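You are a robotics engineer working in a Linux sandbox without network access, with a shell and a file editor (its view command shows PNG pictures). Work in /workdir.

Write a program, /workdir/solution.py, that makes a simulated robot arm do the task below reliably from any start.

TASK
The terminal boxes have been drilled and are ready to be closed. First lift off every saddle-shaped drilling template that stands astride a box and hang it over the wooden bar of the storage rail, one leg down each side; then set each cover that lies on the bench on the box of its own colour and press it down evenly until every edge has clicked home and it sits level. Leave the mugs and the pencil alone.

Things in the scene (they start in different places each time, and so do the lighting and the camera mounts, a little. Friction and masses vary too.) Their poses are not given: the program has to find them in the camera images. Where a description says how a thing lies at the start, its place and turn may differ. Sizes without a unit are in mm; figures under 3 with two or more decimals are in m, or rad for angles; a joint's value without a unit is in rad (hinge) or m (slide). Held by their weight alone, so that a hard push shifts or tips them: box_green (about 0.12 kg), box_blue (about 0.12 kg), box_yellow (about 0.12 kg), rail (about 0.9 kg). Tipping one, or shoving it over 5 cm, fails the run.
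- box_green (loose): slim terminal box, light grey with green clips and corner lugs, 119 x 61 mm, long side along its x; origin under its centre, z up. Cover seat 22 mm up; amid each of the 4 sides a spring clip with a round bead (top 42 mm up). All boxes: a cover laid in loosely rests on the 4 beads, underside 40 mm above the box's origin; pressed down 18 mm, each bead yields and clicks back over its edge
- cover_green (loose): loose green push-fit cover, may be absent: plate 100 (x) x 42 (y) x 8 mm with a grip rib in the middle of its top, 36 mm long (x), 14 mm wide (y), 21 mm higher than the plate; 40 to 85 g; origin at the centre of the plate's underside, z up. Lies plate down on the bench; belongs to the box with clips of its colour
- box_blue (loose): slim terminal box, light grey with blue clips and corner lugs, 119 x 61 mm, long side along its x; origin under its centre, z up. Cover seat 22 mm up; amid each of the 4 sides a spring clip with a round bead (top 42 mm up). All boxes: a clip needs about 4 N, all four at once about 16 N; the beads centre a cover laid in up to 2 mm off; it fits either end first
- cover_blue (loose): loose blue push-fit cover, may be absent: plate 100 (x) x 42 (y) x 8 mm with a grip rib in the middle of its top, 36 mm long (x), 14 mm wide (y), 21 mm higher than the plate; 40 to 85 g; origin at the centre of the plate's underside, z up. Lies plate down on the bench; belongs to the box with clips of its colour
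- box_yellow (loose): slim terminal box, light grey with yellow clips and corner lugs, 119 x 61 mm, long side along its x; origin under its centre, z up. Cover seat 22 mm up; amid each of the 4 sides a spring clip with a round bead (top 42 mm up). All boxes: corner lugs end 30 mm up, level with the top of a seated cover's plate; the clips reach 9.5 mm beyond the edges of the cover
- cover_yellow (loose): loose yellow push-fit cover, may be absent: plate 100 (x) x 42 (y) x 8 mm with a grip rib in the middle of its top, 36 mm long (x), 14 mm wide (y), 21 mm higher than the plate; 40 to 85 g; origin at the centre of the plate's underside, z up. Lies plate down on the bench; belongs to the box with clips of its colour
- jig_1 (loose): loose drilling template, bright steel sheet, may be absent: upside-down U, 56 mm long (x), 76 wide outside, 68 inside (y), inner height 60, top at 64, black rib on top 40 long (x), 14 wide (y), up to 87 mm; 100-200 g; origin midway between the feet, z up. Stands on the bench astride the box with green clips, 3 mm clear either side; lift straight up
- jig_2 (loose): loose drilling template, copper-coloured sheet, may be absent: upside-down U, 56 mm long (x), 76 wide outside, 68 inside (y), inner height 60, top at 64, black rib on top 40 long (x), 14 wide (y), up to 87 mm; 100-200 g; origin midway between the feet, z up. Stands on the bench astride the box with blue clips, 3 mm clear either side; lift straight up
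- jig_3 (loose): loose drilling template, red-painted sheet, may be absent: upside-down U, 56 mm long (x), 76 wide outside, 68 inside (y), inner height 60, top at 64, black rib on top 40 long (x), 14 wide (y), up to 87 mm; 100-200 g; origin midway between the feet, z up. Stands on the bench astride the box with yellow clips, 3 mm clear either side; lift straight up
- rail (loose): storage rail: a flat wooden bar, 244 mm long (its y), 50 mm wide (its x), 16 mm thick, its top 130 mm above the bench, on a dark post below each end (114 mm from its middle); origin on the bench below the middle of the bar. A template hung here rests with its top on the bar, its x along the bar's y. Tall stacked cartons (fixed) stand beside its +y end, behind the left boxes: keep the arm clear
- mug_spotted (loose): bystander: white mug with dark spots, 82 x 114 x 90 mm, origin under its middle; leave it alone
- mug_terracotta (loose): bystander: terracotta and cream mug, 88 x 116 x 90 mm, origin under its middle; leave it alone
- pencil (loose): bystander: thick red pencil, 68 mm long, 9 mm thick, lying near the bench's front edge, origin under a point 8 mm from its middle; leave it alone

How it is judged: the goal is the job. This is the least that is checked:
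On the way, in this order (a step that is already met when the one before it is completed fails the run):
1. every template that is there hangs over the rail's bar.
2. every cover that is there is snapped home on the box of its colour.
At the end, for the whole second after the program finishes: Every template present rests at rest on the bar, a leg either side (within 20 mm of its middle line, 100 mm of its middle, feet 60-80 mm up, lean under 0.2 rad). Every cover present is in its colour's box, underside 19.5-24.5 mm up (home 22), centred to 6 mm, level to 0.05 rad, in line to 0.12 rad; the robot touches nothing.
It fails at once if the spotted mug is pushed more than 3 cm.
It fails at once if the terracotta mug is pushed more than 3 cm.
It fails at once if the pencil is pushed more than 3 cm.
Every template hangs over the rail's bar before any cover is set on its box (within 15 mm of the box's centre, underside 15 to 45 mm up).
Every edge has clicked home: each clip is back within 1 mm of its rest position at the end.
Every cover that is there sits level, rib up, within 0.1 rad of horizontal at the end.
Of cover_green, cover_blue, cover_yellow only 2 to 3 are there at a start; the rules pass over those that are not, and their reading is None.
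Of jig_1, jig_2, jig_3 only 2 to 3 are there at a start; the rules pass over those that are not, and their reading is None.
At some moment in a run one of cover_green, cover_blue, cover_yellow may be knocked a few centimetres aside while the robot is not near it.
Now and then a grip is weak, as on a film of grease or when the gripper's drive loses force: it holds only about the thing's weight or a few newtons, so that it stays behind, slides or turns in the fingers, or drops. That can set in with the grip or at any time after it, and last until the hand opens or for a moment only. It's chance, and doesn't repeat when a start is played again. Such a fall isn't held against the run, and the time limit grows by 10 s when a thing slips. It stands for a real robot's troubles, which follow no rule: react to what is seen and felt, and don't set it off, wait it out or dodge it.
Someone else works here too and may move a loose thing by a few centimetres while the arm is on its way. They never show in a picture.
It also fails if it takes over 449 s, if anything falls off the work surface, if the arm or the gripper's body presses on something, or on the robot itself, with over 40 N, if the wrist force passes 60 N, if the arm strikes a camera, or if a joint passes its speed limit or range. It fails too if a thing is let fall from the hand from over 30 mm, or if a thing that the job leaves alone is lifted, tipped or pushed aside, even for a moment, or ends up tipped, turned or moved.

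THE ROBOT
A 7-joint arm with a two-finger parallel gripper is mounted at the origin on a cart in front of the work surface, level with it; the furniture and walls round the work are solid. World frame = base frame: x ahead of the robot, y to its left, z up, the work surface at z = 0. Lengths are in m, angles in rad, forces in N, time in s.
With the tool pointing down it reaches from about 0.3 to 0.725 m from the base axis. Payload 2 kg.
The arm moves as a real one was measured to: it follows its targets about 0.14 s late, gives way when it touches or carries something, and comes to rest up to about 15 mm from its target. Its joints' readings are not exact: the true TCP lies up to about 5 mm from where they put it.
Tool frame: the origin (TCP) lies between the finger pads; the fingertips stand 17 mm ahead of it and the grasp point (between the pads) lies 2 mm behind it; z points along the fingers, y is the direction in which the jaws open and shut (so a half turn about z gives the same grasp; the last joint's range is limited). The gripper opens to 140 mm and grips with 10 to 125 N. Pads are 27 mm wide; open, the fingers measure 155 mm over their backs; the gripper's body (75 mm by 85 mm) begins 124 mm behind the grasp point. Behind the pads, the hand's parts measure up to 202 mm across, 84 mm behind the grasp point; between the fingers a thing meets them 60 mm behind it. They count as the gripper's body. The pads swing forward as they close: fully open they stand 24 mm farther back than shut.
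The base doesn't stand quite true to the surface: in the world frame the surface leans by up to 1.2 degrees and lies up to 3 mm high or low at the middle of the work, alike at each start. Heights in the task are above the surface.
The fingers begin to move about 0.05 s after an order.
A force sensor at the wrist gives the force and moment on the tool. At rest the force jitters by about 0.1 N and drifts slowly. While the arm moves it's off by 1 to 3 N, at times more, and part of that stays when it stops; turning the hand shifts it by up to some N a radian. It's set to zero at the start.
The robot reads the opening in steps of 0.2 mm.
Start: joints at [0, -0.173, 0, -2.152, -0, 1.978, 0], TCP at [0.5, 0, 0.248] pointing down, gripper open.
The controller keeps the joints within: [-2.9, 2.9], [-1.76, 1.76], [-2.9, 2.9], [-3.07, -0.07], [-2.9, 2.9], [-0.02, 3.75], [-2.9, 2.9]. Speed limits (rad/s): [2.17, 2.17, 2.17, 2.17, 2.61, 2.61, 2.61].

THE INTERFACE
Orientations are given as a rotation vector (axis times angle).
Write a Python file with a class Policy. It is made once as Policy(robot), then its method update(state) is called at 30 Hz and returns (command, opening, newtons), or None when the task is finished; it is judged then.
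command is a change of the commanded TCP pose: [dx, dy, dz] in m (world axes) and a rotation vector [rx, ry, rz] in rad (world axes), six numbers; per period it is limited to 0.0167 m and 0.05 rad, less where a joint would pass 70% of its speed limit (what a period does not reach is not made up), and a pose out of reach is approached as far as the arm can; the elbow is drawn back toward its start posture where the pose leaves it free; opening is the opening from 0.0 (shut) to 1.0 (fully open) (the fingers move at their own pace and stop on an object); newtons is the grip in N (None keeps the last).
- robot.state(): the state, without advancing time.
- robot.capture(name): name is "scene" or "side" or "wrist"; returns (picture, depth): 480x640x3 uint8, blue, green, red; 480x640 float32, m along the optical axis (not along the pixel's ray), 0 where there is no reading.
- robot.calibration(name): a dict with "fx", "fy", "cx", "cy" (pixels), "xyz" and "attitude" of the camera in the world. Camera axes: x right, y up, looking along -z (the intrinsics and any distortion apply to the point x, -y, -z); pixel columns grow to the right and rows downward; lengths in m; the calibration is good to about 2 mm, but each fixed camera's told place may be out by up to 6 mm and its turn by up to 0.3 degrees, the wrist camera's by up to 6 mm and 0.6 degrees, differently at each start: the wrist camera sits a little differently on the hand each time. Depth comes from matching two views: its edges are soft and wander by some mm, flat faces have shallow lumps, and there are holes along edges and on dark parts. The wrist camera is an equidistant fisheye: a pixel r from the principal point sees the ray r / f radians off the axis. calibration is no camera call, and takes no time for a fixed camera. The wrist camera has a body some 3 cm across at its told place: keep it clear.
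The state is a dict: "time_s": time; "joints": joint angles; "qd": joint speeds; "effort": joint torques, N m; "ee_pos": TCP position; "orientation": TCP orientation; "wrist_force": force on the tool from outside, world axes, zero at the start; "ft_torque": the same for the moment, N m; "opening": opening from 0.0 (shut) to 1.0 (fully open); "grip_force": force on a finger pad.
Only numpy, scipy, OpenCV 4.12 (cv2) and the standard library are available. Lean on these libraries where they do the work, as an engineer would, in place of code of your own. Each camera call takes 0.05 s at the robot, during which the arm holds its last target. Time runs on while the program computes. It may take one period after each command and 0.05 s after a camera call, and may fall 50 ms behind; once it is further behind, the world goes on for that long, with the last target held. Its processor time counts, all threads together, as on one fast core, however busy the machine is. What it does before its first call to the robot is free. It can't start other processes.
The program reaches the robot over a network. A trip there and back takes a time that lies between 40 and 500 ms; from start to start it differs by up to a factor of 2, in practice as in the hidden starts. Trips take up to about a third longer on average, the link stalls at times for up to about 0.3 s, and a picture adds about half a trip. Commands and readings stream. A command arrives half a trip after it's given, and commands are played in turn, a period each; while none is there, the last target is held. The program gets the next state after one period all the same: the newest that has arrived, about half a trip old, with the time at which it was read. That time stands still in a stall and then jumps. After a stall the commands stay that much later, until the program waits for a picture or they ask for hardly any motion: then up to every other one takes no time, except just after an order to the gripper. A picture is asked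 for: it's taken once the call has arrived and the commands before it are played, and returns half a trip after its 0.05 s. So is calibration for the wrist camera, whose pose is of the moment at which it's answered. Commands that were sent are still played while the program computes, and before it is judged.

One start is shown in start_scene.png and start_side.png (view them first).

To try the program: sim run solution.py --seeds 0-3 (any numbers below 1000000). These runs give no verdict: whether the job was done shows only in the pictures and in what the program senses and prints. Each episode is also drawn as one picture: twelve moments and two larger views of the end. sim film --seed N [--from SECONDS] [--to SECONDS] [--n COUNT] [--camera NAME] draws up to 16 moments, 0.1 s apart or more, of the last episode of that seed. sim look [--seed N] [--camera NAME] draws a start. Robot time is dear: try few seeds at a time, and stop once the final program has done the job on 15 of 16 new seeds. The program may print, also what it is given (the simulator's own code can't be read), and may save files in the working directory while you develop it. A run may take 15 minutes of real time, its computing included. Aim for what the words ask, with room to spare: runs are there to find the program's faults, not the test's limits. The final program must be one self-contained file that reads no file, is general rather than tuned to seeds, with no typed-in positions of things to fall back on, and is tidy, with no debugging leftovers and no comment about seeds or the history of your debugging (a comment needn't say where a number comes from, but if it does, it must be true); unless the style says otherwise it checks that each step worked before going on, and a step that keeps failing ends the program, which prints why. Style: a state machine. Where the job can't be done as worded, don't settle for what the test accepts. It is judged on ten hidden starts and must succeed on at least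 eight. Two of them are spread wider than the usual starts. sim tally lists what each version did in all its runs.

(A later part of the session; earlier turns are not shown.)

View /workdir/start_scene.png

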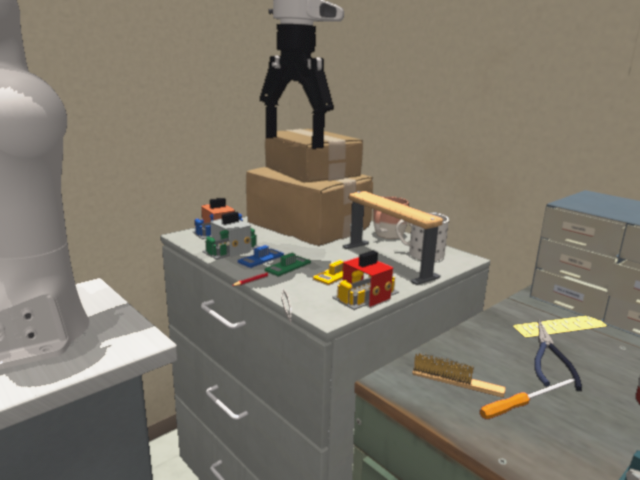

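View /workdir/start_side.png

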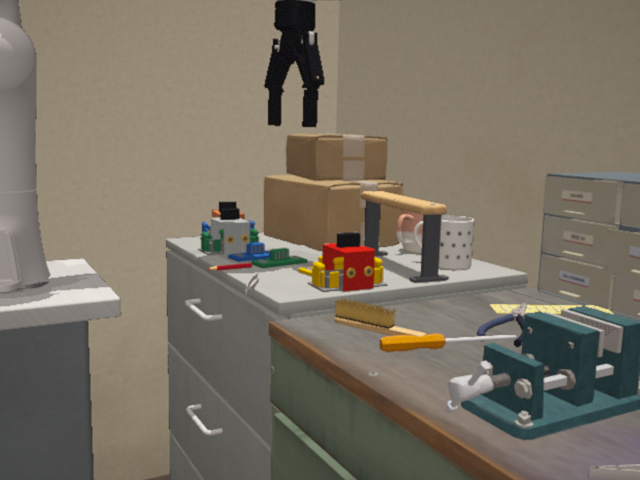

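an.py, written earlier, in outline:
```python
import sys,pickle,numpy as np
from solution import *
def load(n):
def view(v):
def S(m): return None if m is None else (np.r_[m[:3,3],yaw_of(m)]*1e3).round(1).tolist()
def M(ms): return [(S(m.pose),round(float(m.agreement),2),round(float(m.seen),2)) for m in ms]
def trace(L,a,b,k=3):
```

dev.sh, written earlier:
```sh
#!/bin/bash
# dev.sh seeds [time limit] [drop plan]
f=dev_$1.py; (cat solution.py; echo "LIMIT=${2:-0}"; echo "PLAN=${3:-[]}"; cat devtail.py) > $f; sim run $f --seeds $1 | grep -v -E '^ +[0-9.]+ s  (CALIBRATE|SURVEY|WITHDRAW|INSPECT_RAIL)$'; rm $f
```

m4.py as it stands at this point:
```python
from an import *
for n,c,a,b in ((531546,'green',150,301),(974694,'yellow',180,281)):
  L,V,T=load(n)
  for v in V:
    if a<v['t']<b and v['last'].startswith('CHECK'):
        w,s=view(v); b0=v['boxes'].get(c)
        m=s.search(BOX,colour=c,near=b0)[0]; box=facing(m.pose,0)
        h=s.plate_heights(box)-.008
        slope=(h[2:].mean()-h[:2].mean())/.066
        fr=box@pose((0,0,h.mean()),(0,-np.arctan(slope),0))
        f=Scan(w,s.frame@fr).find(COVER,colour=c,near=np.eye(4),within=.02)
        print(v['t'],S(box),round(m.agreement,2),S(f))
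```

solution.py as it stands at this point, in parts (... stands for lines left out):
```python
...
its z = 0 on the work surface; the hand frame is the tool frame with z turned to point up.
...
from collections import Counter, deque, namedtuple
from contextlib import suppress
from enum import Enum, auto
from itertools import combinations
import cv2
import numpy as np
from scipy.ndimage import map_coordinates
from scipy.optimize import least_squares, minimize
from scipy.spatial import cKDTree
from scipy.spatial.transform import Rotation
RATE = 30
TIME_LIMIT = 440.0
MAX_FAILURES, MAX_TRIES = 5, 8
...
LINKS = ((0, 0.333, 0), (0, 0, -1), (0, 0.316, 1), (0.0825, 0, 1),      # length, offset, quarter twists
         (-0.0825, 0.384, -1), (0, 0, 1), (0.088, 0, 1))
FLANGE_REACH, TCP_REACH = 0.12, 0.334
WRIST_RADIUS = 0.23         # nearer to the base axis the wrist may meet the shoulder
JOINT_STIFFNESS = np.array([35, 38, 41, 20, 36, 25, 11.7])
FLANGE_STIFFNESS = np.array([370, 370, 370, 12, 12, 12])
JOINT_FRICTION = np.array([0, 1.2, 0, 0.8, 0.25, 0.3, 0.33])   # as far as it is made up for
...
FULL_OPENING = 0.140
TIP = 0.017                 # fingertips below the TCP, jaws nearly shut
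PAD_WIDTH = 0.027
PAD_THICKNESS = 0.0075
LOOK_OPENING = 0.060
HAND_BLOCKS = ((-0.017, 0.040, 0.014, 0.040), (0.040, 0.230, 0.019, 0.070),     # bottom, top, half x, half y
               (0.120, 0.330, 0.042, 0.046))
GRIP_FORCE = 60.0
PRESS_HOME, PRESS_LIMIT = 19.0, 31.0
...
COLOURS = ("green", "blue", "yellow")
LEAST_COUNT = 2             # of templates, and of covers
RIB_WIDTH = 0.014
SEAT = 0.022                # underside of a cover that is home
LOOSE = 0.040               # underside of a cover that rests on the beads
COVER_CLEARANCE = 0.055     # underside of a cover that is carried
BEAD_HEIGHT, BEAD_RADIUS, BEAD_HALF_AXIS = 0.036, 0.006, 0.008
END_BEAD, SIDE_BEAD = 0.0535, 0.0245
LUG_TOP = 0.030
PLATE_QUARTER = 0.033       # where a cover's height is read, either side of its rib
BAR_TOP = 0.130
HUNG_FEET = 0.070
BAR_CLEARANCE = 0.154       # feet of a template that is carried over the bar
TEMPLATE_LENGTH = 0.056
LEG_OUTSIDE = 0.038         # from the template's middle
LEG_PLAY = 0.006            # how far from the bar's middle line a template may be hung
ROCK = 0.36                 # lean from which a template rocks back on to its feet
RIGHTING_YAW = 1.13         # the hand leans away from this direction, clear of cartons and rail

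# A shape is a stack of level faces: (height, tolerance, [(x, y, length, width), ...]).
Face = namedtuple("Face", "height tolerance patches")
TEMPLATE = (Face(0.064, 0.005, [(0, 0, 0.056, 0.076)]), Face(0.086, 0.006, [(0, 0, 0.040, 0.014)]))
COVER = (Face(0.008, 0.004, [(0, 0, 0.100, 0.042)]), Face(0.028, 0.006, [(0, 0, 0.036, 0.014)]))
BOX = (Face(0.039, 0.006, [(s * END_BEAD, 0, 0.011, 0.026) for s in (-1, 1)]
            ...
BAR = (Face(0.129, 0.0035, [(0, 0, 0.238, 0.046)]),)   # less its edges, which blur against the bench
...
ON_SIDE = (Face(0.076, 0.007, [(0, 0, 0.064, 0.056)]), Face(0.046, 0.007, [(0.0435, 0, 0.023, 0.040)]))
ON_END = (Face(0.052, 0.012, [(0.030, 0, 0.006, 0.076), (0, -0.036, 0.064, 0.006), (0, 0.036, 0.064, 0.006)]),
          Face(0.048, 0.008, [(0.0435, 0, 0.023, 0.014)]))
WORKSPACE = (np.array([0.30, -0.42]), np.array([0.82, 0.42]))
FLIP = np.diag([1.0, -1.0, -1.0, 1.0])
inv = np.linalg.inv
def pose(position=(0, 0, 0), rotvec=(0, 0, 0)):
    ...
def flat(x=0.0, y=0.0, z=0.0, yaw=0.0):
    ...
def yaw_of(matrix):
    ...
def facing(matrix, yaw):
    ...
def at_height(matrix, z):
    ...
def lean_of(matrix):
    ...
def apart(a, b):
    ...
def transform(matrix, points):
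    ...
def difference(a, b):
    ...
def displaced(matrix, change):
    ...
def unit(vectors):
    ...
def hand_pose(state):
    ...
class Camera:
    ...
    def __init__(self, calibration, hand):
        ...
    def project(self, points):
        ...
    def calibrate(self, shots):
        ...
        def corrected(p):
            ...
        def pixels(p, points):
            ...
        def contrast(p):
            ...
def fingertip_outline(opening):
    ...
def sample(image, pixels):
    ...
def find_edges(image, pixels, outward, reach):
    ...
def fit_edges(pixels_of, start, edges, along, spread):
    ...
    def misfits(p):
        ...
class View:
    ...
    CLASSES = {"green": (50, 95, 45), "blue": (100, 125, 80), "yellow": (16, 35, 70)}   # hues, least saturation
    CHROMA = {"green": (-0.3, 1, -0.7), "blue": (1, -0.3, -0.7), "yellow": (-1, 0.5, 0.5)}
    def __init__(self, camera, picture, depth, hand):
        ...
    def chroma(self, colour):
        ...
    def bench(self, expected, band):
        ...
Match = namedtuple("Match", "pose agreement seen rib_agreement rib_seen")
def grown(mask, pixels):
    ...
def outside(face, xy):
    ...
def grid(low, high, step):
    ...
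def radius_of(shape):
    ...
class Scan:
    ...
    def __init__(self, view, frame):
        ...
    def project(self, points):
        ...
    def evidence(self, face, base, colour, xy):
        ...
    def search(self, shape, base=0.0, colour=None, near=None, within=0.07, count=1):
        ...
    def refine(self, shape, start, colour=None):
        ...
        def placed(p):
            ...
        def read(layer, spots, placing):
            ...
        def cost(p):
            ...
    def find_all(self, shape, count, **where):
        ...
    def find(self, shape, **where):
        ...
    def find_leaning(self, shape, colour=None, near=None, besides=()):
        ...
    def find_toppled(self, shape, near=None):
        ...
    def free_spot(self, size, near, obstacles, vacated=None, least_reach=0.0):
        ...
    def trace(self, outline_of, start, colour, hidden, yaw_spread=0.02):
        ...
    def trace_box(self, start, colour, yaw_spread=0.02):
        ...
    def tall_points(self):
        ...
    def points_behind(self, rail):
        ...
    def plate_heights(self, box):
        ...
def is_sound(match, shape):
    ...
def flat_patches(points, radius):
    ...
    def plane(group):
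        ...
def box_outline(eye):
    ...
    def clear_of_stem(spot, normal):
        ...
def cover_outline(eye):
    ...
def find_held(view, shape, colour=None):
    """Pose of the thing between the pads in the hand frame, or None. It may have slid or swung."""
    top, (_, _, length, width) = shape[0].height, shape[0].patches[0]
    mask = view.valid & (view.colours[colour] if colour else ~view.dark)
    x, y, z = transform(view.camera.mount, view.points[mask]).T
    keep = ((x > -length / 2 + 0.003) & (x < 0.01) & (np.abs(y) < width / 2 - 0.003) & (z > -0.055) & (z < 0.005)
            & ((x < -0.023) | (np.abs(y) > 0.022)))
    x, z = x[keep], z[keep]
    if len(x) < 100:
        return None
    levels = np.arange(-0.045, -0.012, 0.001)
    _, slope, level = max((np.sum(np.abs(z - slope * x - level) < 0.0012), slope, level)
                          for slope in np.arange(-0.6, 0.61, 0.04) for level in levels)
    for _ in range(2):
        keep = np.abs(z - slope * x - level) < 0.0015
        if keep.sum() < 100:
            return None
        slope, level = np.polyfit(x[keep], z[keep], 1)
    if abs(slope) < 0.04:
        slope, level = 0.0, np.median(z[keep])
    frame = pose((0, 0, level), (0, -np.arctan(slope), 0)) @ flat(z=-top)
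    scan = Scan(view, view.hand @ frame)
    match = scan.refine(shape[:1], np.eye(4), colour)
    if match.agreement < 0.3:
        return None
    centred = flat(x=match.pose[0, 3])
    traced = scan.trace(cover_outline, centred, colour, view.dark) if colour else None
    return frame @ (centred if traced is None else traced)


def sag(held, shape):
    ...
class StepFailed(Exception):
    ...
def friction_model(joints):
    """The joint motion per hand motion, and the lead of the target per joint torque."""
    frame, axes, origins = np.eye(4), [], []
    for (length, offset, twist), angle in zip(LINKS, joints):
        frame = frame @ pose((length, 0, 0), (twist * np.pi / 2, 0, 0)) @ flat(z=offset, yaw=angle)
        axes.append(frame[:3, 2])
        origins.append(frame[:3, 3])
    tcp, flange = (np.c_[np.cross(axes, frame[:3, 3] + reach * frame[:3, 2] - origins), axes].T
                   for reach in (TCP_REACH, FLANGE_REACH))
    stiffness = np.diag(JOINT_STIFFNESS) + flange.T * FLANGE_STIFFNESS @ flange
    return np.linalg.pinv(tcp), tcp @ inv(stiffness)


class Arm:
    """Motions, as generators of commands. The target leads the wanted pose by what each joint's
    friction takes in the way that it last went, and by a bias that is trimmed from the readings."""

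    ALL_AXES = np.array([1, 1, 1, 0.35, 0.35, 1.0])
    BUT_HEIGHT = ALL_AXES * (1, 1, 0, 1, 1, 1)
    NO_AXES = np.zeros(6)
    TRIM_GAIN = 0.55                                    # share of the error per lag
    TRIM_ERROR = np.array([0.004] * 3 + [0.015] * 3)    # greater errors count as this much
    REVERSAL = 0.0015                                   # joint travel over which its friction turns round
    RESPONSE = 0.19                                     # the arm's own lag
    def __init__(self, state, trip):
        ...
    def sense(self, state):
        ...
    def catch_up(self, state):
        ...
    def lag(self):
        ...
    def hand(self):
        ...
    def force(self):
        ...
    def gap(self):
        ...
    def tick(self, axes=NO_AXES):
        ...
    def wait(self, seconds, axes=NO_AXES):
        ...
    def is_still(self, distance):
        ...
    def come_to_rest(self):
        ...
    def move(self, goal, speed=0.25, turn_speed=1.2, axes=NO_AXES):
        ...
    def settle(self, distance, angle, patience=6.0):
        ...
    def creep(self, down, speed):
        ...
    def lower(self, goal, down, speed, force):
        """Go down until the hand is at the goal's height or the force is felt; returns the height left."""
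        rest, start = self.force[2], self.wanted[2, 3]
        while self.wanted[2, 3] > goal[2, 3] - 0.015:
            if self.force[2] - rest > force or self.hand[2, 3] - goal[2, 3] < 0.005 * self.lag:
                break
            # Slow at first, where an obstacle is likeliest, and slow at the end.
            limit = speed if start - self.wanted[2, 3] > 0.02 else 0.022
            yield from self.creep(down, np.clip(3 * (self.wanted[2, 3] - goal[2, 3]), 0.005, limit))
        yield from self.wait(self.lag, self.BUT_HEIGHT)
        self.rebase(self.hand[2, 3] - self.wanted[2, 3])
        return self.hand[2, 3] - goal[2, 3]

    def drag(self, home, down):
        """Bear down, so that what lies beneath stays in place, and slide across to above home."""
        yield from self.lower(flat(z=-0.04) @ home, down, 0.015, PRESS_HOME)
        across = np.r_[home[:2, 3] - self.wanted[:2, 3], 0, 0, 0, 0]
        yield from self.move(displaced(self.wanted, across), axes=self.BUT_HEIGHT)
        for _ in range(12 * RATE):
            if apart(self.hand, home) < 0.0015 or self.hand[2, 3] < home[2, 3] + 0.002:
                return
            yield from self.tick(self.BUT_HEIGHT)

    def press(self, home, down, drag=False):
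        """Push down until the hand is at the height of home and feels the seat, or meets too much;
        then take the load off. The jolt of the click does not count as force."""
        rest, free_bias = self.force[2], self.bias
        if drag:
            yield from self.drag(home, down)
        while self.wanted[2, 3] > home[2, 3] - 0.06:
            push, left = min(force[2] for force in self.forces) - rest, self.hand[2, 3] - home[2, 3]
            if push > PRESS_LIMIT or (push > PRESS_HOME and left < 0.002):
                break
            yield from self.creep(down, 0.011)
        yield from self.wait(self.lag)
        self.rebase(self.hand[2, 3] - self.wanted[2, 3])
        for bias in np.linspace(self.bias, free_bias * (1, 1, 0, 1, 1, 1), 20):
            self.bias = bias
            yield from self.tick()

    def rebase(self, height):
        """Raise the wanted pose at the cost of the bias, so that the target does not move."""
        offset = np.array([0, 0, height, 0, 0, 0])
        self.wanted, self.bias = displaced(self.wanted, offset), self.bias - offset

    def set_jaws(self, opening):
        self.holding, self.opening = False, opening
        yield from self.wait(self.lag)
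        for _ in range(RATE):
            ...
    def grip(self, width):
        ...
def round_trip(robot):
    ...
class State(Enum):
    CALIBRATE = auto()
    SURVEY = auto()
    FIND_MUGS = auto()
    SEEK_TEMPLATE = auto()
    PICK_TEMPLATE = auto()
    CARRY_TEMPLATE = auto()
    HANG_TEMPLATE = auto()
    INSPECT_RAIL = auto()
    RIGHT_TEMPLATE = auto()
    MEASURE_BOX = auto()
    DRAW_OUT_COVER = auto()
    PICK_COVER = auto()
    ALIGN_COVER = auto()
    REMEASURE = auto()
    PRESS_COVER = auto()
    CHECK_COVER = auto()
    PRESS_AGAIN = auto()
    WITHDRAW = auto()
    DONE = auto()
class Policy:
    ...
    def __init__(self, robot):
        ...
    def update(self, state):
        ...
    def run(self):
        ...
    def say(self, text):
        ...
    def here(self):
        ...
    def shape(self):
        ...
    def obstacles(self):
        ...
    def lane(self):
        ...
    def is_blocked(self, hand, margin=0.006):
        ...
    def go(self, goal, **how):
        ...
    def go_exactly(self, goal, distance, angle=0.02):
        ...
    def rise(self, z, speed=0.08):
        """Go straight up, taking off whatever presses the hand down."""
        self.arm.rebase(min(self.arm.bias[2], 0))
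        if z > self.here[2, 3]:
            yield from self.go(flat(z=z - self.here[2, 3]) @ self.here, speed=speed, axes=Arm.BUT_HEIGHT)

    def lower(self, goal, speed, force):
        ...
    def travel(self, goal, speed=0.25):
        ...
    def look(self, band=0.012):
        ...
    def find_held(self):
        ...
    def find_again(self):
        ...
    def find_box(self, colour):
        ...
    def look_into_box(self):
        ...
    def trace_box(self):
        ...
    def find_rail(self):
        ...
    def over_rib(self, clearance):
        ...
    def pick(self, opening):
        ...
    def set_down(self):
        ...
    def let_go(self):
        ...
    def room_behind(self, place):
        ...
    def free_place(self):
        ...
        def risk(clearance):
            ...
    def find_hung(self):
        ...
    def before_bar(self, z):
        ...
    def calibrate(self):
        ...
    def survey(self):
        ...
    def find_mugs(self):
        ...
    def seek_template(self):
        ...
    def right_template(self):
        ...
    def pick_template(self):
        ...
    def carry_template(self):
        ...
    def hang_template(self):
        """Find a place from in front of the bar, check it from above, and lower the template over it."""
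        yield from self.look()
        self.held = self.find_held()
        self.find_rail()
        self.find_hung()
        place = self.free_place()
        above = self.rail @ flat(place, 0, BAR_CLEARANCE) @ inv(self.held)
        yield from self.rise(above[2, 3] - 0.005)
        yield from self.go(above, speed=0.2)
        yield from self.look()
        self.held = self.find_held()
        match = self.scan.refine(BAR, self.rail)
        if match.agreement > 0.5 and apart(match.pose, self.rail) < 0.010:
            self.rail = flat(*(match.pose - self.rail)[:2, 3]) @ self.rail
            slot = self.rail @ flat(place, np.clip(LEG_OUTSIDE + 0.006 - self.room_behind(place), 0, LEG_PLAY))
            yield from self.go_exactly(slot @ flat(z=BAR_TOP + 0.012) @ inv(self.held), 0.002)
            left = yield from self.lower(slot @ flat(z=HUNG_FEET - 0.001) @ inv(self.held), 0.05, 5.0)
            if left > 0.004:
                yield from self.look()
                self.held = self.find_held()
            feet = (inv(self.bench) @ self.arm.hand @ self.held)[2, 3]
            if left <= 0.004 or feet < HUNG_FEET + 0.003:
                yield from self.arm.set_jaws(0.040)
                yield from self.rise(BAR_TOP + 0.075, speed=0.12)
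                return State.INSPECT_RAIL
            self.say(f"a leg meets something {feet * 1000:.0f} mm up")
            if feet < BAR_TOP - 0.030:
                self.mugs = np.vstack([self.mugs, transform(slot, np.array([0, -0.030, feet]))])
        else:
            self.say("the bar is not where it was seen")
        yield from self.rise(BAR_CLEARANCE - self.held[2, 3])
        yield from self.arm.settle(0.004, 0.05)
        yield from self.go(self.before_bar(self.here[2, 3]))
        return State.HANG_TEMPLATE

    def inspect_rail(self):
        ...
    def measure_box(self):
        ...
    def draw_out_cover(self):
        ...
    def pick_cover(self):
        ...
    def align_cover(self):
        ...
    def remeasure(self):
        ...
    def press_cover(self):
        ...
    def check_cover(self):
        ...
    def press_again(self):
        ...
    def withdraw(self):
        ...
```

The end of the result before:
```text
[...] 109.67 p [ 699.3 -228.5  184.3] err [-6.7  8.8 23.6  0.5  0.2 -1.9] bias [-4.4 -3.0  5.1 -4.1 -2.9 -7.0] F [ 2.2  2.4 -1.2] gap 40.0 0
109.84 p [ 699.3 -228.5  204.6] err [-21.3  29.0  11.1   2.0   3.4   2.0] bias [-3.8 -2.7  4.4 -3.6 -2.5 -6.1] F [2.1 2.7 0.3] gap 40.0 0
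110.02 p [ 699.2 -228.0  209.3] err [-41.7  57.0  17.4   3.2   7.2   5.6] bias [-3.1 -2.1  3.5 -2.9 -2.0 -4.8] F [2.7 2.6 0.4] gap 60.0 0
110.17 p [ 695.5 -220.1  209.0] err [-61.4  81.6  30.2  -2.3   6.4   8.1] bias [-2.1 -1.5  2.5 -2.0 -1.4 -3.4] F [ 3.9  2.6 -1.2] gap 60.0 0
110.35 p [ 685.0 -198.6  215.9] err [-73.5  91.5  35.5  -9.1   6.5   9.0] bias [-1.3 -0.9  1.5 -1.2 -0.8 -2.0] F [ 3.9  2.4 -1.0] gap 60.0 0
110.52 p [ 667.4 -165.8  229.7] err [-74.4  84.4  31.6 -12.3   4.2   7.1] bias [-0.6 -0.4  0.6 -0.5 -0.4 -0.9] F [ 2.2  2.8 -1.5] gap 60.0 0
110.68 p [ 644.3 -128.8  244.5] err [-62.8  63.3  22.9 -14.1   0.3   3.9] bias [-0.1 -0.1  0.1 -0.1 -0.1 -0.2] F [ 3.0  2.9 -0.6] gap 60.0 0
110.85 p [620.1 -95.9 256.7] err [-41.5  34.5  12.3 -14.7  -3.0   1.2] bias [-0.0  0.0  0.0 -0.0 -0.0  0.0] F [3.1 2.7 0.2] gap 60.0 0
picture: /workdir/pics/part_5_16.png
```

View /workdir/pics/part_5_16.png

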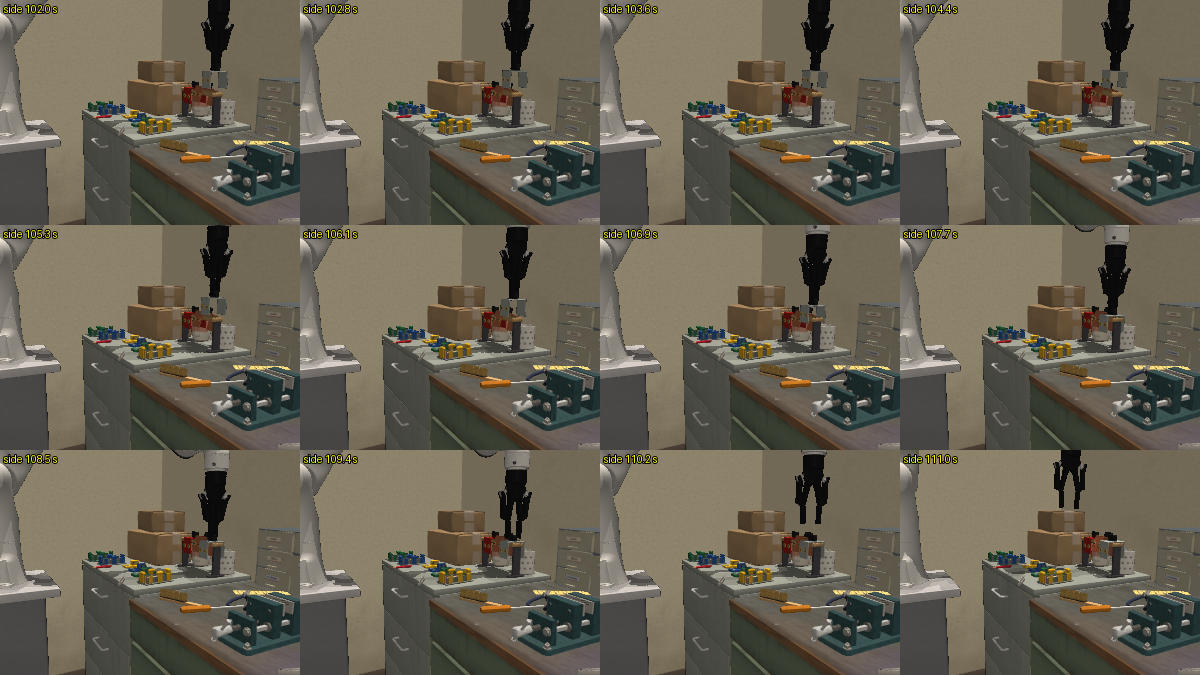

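```bash
cd /workdir && python3 an.py 531546 t 100.8 101.6 1 | cut -c1-190; python3 - <<'E'
s=open('solution.py').read()
def rep(a,b,n=1):
    global s
    assert s.count(a)==n,(a,s.count(a))
    s=s.replace(a,b)
rep('''    x, z = x[keep], z[keep]
    if len(x) < 100:
        return None
    levels = np.arange(-0.045, -0.012, 0.001)
    _, slope, level = max((np.sum(np.abs(z - slope * x - level) < 0.0012), slope, level)
                          for slope in np.arange(-0.6, 0.61, 0.04) for level in levels)
    for _ in range(2):
        keep = np.abs(z - slope * x - level) < 0.0015
        if keep.sum() < 100:
            return None
        slope, level = np.polyfit(x[keep], z[keep], 1)
    if abs(slope) < 0.04:
        slope, level = 0.0, np.median(z[keep])
    frame = pose((0, 0, level), (0, -np.arctan(slope), 0)) @ flat(z=-top)
''','''    design, z = np.c_[x, y, np.ones_like(x)][keep], z[keep]
    plane = max((np.array([slope, 0, level]) for slope in np.arange(-0.6, 0.61, 0.04)
                 for level in np.arange(-0.045, -0.012, 0.001)),
                key=lambda plane: np.sum(np.abs(z - design @ plane) < 0.0012))
    for _ in range(4):
        keep = np.abs(z - design @ plane) < 0.0015
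        if keep.sum() < 100:
            return None
        plane = np.linalg.lstsq(design[keep], z[keep], rcond=None)[0]
    slopes = np.where(np.abs(plane[:2]) < (0.04, 0.06), 0, plane[:2])
    level = np.median(z[keep] - design[keep, :2] @ slopes)
    frame = pose((0, 0, level), np.arctan([slopes[1], -slopes[0], 0])) @ flat(z=-top)
''')
rep('''        yield from self.rise(above[2, 3] - 0.005)
        yield from self.go(above, speed=0.2)
''','''        outside_slot = flat(*(STAND_OFF * self.rail[:3, 1]))    # it goes straight in and out, past its neighbours' ribs
        yield from self.go(outside_slot @ above)
        yield from self.go(above, speed=0.2)
''')
rep('''        yield from self.go(self.before_bar(self.here[2, 3]))
        return State.HANG_TEMPLATE
''','''        yield from self.go(outside_slot @ self.here, speed=0.2)
        yield from self.go(self.before_bar(self.here[2, 3]))
        return State.HANG_TEMPLATE
''')
rep("TEMPLATE_LENGTH = 0.056\n","STAND_OFF = 0.100           # from the bar, of a template that is carried along it\nTEMPLATE_LENGTH = 0.056\n")
open('solution.py','w').write(s)
E
cat > m5.py <<'E'
from an import *
import solution, sol_before_mugs as old, time
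lst=np.linalg.lstsq
for n in (531546,974694,87234,243750,458240):
    L,V,T=load(n)
    for v in V:
        if v['last'][:4] in('HANG','ALIG'):
            w,s=view(v); sh=COVER if v['colour'] else TEMPLATE
            rec=[]
            def spy(*a,**k):
                r=lst(*a,**k); rec.append(r[0]); return r
            np.linalg.lstsq=spy; t=time.time(); a=find_held(w,sh,v['colour']); t=time.time()-t; np.linalg.lstsq=lst
            b=old.find_held(w,old.COVER if v['colour'] else old.TEMPLATE,v['colour'])
            print(n,v['t'],v['colour'],np.round(rec[-1][:2]*100,1),None if a is None else difference(a,b)*1e3,round(t,2))
E
python3 m5.py
```

```text
100.82 p [ 590.8 -110.1  232.5] err [ 56.8 -58.6   4.0  13.3  -5.7  -2.7] bias [0.0 0.0 0.0 0.0 0.0 0.0] F [ 2.4  2.1 -2.0] gap 10.9 61
100.86 p [ 594.5 -114.6  232.7] err [ 57.7 -59.0   3.8  13.5  -5.7  -2.7] bias [0.0 0.0 0.0 0.0 0.0 0.0] F [ 1.8  1.7 -1.8] gap 10.9 61
100.88 p [ 596.9 -117.4  232.8] err [ 59.7 -60.9   3.7  13.5  -5.7  -2.6] bias [0.0 0.0 0.0 0.0 0.0 0.0] F [ 2.4  3.3 -2.2] gap 10.9 61
100.91 p [ 599.5 -120.4  232.9] err [ 61.6 -62.6   3.6  13.5  -5.6  -2.5] bias [0.0 0.0 0.0 0.0 0.0 0.0] F [ 2.6  3.9 -1.7] gap 10.9 61
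100.96 p [ 604.9 -126.7  233.0] err [ 60.4 -60.9   3.5  13.6  -5.8  -2.4] bias [0.0 0.0 0.0 0.0 0.0 0.0] F [ 2.2  3.8 -0.9] gap 10.9 61
100.99 p [ 608.8 -131.2  233.0] err [ 60.7 -60.9   3.5  13.6  -6.0  -2.2] bias [0.0 0.0 0.0 0.0 0.0 0.0] F [ 1.5  3.5 -1.3] gap 10.9 61
101.03 p [ 612.8 -135.7  233.0] err [ 60.6 -60.7   3.5  13.5  -6.3  -2.2] bias [0.0 0.0 0.0 0.0 0.0 0.0] F [ 1.5  3.5 -1.8] gap 10.9 61
101.06 p [ 617.0 -140.4  233.0] err [ 60.3 -60.0   3.5  13.5  -6.5  -1.9] bias [0.0 0.0 0.0 0.0 0.0 0.0] F [ 2.2  3.0 -0.2] gap 10.9 61
101.08 p [ 620.1 -143.9  233.0] err [ 60.7 -60.3   3.6  13.5  -6.9  -1.8] bias [0.0 0.0 0.0 0.0 0.0 0.0] F [ 2.6  2.3 -0.2] gap 10.9 61
101.12 p [ 625.5 -150.0  232.9] err [ 58.7 -57.8   3.7  13.5  -7.4  -1.4] bias [0.0 0.0 0.0 0.0 0.0 0.0] F [ 2.0  3.8 -2.0] gap 10.9 61
101.14 p [ 627.8 -152.4  232.9] err [ 59.6 -58.8   3.7  13.4  -7.6  -1.4] bias [0.0 0.0 0.0 0.0 0.0 0.0] F [ 2.6  4.0 -1.8] gap 10.9 61
101.19 p [ 634.3 -159.7  232.6] err [ 56.0 -54.6   3.9  13.4  -8.3  -1.0] bias [0.0 0.0 0.0 0.0 0.0 0.0] F [ 3.5  2.4 -0.2] gap 10.9 61
101.22 p [ 638.6 -164.5  232.5] err [ 54.3 -52.7   4.1  13.5  -8.9  -0.9] bias [0.0 0.0 0.0 0.0 0.0 0.0] F [ 3.8  2.4 -2.0] gap 10.9 61
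101.26 p [ 642.9 -169.3  232.3] err [ 52.4 -50.4   4.3  13.6  -9.6  -0.6] bias [0.0 0.0 0.0 0.0 0.0 0.0] F [ 4.3  4.0 -1.2] gap 10.9 61
101.28 p [ 646.1 -172.9  232.2] err [ 51.3 -49.1   4.4  13.6 -10.2  -0.3] bias [0.0 0.0 0.0 0.0 0.0 0.0] F [ 3.8  2.5 -1.6] gap 10.9 61
101.33 p [ 651.3 -178.6  232.0] err [ 47.8 -45.2   4.5  13.7 -11.1  -0.2] bias [0.0 0.0 0.0 0.0 0.0 0.0] F [ 3.6  2.8 -1.7] gap 10.9 61
101.36 p [ 655.5 -183.3  231.9] err [ 45.1 -42.1   4.7  13.9 -12.0   0.0] bias [0.0 0.0 0.0 0.0 0.0 0.0] F [ 3.8  3.1 -1.0] gap 10.9 61
101.38 p [ 658.6 -186.7  231.8] err [ 43.2 -39.9   4.8  14.0 -12.5   0.2] bias [0.0 0.0 0.0 0.0 0.0 0.0] F [ 3.5  2.7 -1.0] gap 10.9 61
101.42 p [ 663.0 -192.1  231.6] err [ 39.6 -35.4   4.9  13.9 -15.2   0.1] bias [0.0 0.0 0.0 0.0 0.0 0.0] F [ 1.8  3.2 -1.6] gap 10.9 61
101.46 p [ 666.3 -196.2  231.5] err [ 36.7 -31.8   5.1  13.7 -17.5  -0.0] bias [0.0 0.0 0.0 0.0 0.0 0.0] F [ 0.2  3.1 -2.0] gap 10.9 61
101.48 p [ 668.7 -199.2  231.4] err [ 34.5 -29.0   5.2  13.6 -19.2   0.0] bias [0.0 0.0 0.0 0.0 0.0 0.0] F [ 1.2  2.0 -2.6] gap 10.9 61
101.52 p [ 671.9 -203.1  231.2] err [ 31.2 -25.1   5.4  13.5 -21.1   0.0] bias [0.0 0.0 0.0 0.0 0.0 0.0] F [ 1.7  2.3 -1.1] gap 10.9 61
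101.55 p [ 675.2 -206.8  231.1] err [ 28.0 -21.4   5.5  13.7 -22.3   0.0] bias [0.0 0.0 0.0 0.0 0.0 0.0] F [ 1.6  1.5 -3.1] gap 10.9 61
101.59 p [ 679.3 -211.2  230.9] err [ 23.9 -17.0   5.7  14.1 -23.2   0.1] bias [0.0 0.0 0.0 0.0 0.0 0.0] F [ 2.2  0.6 -2.8] gap 10.9 61
531546 33.925 None [0.5 0.2] [ 0.0  0.0 -0.0  0.0  0.0  0.0] 0.05
531546 36.85 None [0.5 0.3] [0.0 0.0 0.0 0.0 0.0 0.0] 0.03
531546 66.1583 None [0.1 0.3] [0.0 0.0 0.0 0.0 0.0 0.0] 0.03
531546 69.5917 None [-0.2  0.4] [0.0 0.0 0.0 0.0 0.0 0.0] 0.04
531546 99.725 None [0.5 0.1] [0.0 0.0 0.0 0.0 0.0 0.0] 0.03
531546 104.05 None [0.7 0.3] [0.0 0.0 0.0 0.0 0.0 0.0] 0.04
531546 130.4833 None [ 0.8 17.2] [ -3.5  10.9  -4.1 170.4   0.0   0.0] 0.03
531546 133.3583 None [ 0.7 17.1] [ -3.0  10.8  -3.9 169.2   0.0   0.0] 0.04
531546 138.0833 None [ 1.1 15.1] [ -3.1   9.5  -3.6 149.6   0.0   0.0] 0.04
531546 141.3 None [ 0.5 17.7] [ -3.1  11.1  -4.1 174.8   0.0   0.0] 0.04
531546 144.1083 None [ 0.1 17.4] [ -3.5  11.0  -4.0 172.2   0.0   0.0] 0.04
531546 149.55 None [ 0.6 17.6] [ -3.5  11.1  -4.0 173.8   0.0   0.0] 0.03
531546 152.775 None [ 1.0 17.8] [ -3.7  11.2  -4.1 176.0   0.0   0.0] 0.03
531546 155.625 None [ 0.6 17.3] [ -3.2  10.9  -4.0 171.3   0.0   0.0] 0.03
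531546 162.125 None [ 0.4 17.3] [ -3.5  10.9  -4.0 171.4   0.0   0.0] 0.03
531546 165.4583 None [ 0.9 16.1] [ -3.5  10.2  -3.8 159.8   0.0   0.0] 0.05
531546 168.2417 None [ 0.8 17.8] [ -3.3  11.2  -4.0 175.8   0.0   0.0] 0.04
531546 175.2167 None [ 0.6 16.5] [ -3.3  10.4  -3.8 163.6   0.0   0.0] 0.03
531546 178.4667 None [ 1.0 17.4] [ -3.4  11.0  -4.0 172.0   0.0   0.0] 0.04
531546 181.2583 None [ 0.2 17.8] [ -3.2  11.2  -4.1 176.6   0.0   0.0] 0.04
531546 189.05 None [ 0.5 17.2] [ -3.5  10.9  -4.0 170.5   0.0   0.0] 0.03
531546 192.2917 None [ 0.1 15.8] [ -3.4  10.0  -3.7 157.0   0.0   0.0] 0.03
531546 195.0917 None [ 0.7 17.2] [ -3.1  10.8  -4.0 170.2   0.0   0.0] 0.04
531546 203.6 None [ 1.6 16.7] [ -2.8  10.5  -4.0 165.0   0.0   0.0] 0.04
531546 206.825 None [ 0.6 17.2] [ -3.5  10.8  -4.0 170.2   0.0   0.0] 0.04
531546 209.4917 None [ 0.2 18.1] [ -3.4  11.4  -4.2 178.9   0.0   0.0] 0.04
531546 218.6833 None [ 1.2 17.4] [ -3.2  10.9  -4.0 171.9   0.0   0.0] 0.04
974694 34.5833 None [ 0.5 -0.1] [-0.0  0.0 -0.0  0.0  0.0  0.0] 0.05
974694 37.4167 None [0.7 0.1] [-0.0  0.0 -0.0  0.0  0.0  0.0] 0.04
974694 67.0083 None [ 0.9 -0.2] [0.0 0.0 0.0 0.0 0.0 0.0] 0.03
974694 71.2167 None [ 0.4 -0.1] [ 0.0  0.0 -0.0  0.0  0.0  0.0] 0.03
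974694 105.2083 blue [0.3 0.5] [ 0.0 -0.0 -0.0  0.0  0.0 -0.0] 0.04
974694 147.2 yellow [0.1 0.2] [-0.0  0.0  0.0  0.0  0.0 -0.0] 0.04
87234 45.8833 None [0.5 0.5] [0.0 0.0 0.0 0.0 0.0 0.0] 0.06
87234 48.6917 None [0.5 0.4] [0.0 0.0 0.0 0.0 0.0 0.0] 0.03
87234 78.2083 None [0.6 0.2] [-0.1  0.0  0.0  0.0  0.0  0.0] 0.04
87234 81.05 None [0.4 0.4] [-0.0  0.0  0.0  0.0  0.0  0.0] 0.03
87234 112.225 None [0.4 0.4] [0.0 0.0 0.0 0.0 0.0 0.0] 0.03
87234 116.2667 None [0.1 0.3] [ 0.0  0.0 -0.0  0.0  0.0  0.0] 0.04
87234 176.4667 yellow [-1.1  0.6] [ 0.0 -0.0 -0.0  0.0  0.0 -0.0] 0.04
87234 216.7417 blue [-1.0  0.9] [-0.0  0.0  0.0  0.0  0.0  0.0] 0.04
87234 254.4 green [-0.6  1.0] [ 0.0 -0.0 -0.0  0.0  0.0  0.0] 0.04
243750 23.2333 None [-0.4 -0.3] [0.0 0.0 0.0 0.0 0.0 0.0] 0.04
243750 25.9583 None [-0.1 -0.6] [0.0 0.0 0.0 0.0 0.0 0.0] 0.03
243750 55.575 None [-0.1 -0.5] [ 0.0  0.0 -0.0  0.0  0.0  0.0] 0.03
243750 58.3667 None [-0.5 -0.4] [ 0.0  0.0 -0.0  0.0  0.0  0.0] 0.03
243750 88.8167 None [-0.4 -0.2] [0.0 0.0 0.0 0.0 0.0 0.0] 0.04
243750 92.6 None [-0.4 -0.2] [0.0 0.0 0.0 0.0 0.0 0.0] 0.03
243750 127.3083 green [0.4 0.2] [-0.0  0.0  0.0  0.0  0.0  0.0] 0.04
243750 168.2333 yellow [ 0.9 -0.6] [-0.0  0.0  0.0  0.0  0.0  0.0] 0.04
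243750 221.0167 blue [ 0.5 -0.4] [-0.0  0.0  0.0  0.0  0.0  0.0] 0.04
458240 23.025 None [0.5 0.1] [ 0.0  0.0 -0.0  0.0  0.0  0.0] 0.04
458240 25.8167 None [ 0.5 -0.2] [0.0 0.0 0.0 0.0 0.0 0.0] 0.03
458240 54.6667 None [ 0.3 -0.0] [ 0.0  0.0 -0.0  0.0  0.0  0.0] 0.04
458240 57.675 None [-0.1  0.0] [0.1 0.0 0.0 0.0 0.0 0.0] 0.04
458240 91.9917 green [-0.5 -0.5] [-0.0  0.0  0.0  0.0  0.0 -0.0] 0.04
458240 157.9583 yellow [-0.7 -0.1] [ 0.0 -0.0 -0.0  0.0  0.0  0.0] 0.04
458240 216.8583 blue [-0.3 -0.5] [-0.0  0.0  0.0  0.0  0.0  0.0] 0.04
```

```bash
cd /workdir && python3 - <<'E'
s=open('solution.py').read()
def rep(a,b,n=1):
    global s
    assert s.count(a)==n,(a,s.count(a))
    s=s.replace(a,b)
rep('''        outside_slot = flat(*(STAND_OFF * self.rail[:3, 1]))    # it goes straight in and out, past its neighbours' ribs
        yield from self.go(outside_slot @ above)
''','''        # The way in is square to the bar, to pass the neighbours' ribs, but keeps off the cartons at its end.
        gate = self.rail @ flat(min(place, 0.055), STAND_OFF, BAR_CLEARANCE) @ inv(self.held)
        yield from self.go(gate)
''')
rep('''        yield from self.go(outside_slot @ self.here, speed=0.2)
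''','''        yield from self.go(at_height(gate, self.here[2, 3]), speed=0.2)
''')
a=s.index("    def drag(self, home, down):"); b=s.index("    def press(self, home, down, drag=False):")
s=s[:a]+'''    def drag(self, home, down):
        """Bear down, so that what lies beneath stays in place, and pull ever harder towards above home.
        The pull is held to its line by the wrist force, since bearing down alone pushes sideways."""
        rest, way = self.force, unit((home - self.wanted)[:2, 3])
        yield from self.lower(flat(z=-0.04) @ home, down, 0.015, PRESS_HOME)
        for share in np.linspace(0.1, 0.5, 12 * RATE):
            if (home - self.hand)[:2, 3] @ way < 0.001 or self.hand[2, 3] < home[2, 3] + 0.002:
                break
            force = self.force - rest
            if self.stale < 2:
                excess = force[:2] + share * force[2] * way
                self.bias = self.bias + np.r_[excess * self.GIVE / self.lag / RATE, 0, 0, 0, 0]
            yield from self.tick()
        self.rebase(*(self.hand - self.wanted)[:3, 3])

'''+s[b:]
rep("self.rebase(self.hand[2, 3] - self.wanted[2, 3])","self.rebase(z=self.hand[2, 3] - self.wanted[2, 3])",2)
rep("self.arm.rebase(min(self.arm.bias[2], 0))","self.arm.rebase(z=min(self.arm.bias[2], 0))")
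rep('''    def rebase(self, height):
        """Raise the wanted pose at the cost of the bias, so that the target does not move."""
        offset = np.array([0, 0, height, 0, 0, 0])
''','''    def rebase(self, x=0.0, y=0.0, z=0.0):
        """Shift the wanted pose at the cost of the bias, so that the target does not move."""
        offset = np.array([x, y, z, 0, 0, 0])
''')
rep('''    RESPONSE = 0.19 ''','''    GIVE = 0.001                                        # m per lag for each N of unwanted force
    RESPONSE = 0.19 ''')
open('solution.py','w').write(s)
E
(echo "MODES=[('push',0,0,-.003),('push',0,0,.004),('push',0,0,-.003)]"; cat extra_pa.py) > xa.py
(./dev.sh 16 340 "[]" xa.py > o16.txt 2>&1 &  ./dev.sh 18 280 "[]" xa.py > o18.txt 2>&1; wait); cat o16.txt o18.txt; sed -i "s/(974694,'yellow',180,281)/(974694,'blue',110,170)/" m4.py; python3 m4.py
```

```text
seed 16: ran (341.83 s, 9.43 s of it while the program computed)
  peaks (forces smoothed over 0.04 s; joint_speed as a share of its limit): {'wrist_N': 39.23, 'joint_speed': 0.57}; upsets: ['rail was moved 20 mm at 8.7 s']
  printed:
       5.9 s  FIND_MUGS
      45.0 s  1 of 3 templates hang on the bar
      76.9 s  2 of 3 templates hang on the bar
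     112.8 s  3 of 3 templates hang on the bar
     122.4 s  PICK_COVER
     134.0 s  ALIGN_COVER
       INJECT ('push', 0, 0, -0.003)
     156.3 s  the green cover's underside is [24.1 23.8 38.2 37.7] mm up
     156.3 s  PRESS_AGAIN
     183.5 s  the green cover's underside is [24.  24.  37.9 37.6] mm up
     183.5 s  PRESS_AGAIN
     209.7 s  the green cover's underside is [23.8 23.8 38.  37.6] mm up
     209.7 s  PRESS_AGAIN
     214.7 s  PRESS_AGAIN failed: the grip is weak
     225.5 s  the green cover's underside is [23.6 23.8 38.3 37.8] mm up
     225.5 s  PRESS_AGAIN
     251.0 s  the green cover's underside is [23.8 23.7 38.1 37.5] mm up
     251.0 s  PRESS_AGAIN
     277.9 s  the green cover's underside is [23.3 23.4 38.1 37.6] mm up
     277.9 s  PRESS_AGAIN
     305.6 s  the green cover's underside is [23.3 23.5 38.4 37.8] mm up
     305.6 s  PRESS_AGAIN
     333.8 s  the green cover's underside is [22.9 22.8 38.4 37.7] mm up
     333.8 s  PRESS_AGAIN
    LOG data/r_531546.pkl
seed 16 drawn, picture: /workdir/pics/film_43_16.png
1 run
seed 18: ran (281.72 s, 6.53 s of it while the program computed)
  peaks (forces smoothed over 0.04 s; joint_speed as a share of its limit): {'wrist_N': 39.2, 'joint_speed': 0.5}; upsets: ['cover_blue knocked at 8.5 s', 'rail was moved 35 mm at 9.8 s']
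  printed:
       6.5 s  FIND_MUGS
      45.7 s  1 of 2 templates hang on the bar
      79.7 s  2 of 2 templates hang on the bar
      89.2 s  PICK_COVER
     100.4 s  ALIGN_COVER
       INJECT ('push', 0, 0, -0.003)
     123.0 s  the blue cover's underside is [23.9 23.9 37.6 37.7] mm up
     123.0 s  PRESS_AGAIN
     150.5 s  the blue cover's underside is [24.1 24.1 37.4 37.4] mm up
     150.5 s  PRESS_AGAIN
     177.5 s  the blue cover's underside is [24.3 24.4 38.2 38. ] mm up
     177.5 s  PRESS_AGAIN
     202.4 s  the blue cover's underside is [24.1 24.2 37.6 37.4] mm up
     202.4 s  PRESS_AGAIN
     229.9 s  the blue cover's underside is [24.2 24.2 37.9 37.5] mm up
     229.9 s  PRESS_AGAIN
     256.1 s  the blue cover's underside is [23.8 24.1 37.5 37.6] mm up
     256.1 s  PRESS_AGAIN
    LOG data/r_974694.pkl
seed 18 drawn, picture: /workdir/pics/film_42_18.png
1 run
156.275 [432.0, 273.7, 0.0, 86.6] 0.15 [7.5, -1.1, 0.0, -23.8]
183.5 [427.2, 270.5, 0.0, 79.9] 0.16 [7.5, -0.5, 0.0, -12.0]
209.6583 [422.5, 267.9, 0.0, 80.1] 0.19 [8.2, -0.7, 0.0, -0.7]
225.4667 [422.8, 267.7, 0.0, 89.1] 0.13 [8.3, -0.7, 0.0, -1.5]
250.9833 [418.3, 265.1, 0.0, 92.1] 0.14 [9.1, -0.7, 0.0, -0.9]
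277.875 [413.2, 262.2, 0.0, 92.6] 0.15 [9.3, -0.7, 0.0, -1.3]
122.95 [462.0, 265.1, 0.0, 17.9] 0.17 [6.9, 1.2, 0.0, -21.0]
150.5 [457.2, 263.2, 0.0, 0.8] 0.18 [6.3, 1.3, 0.0, 0.2]
```

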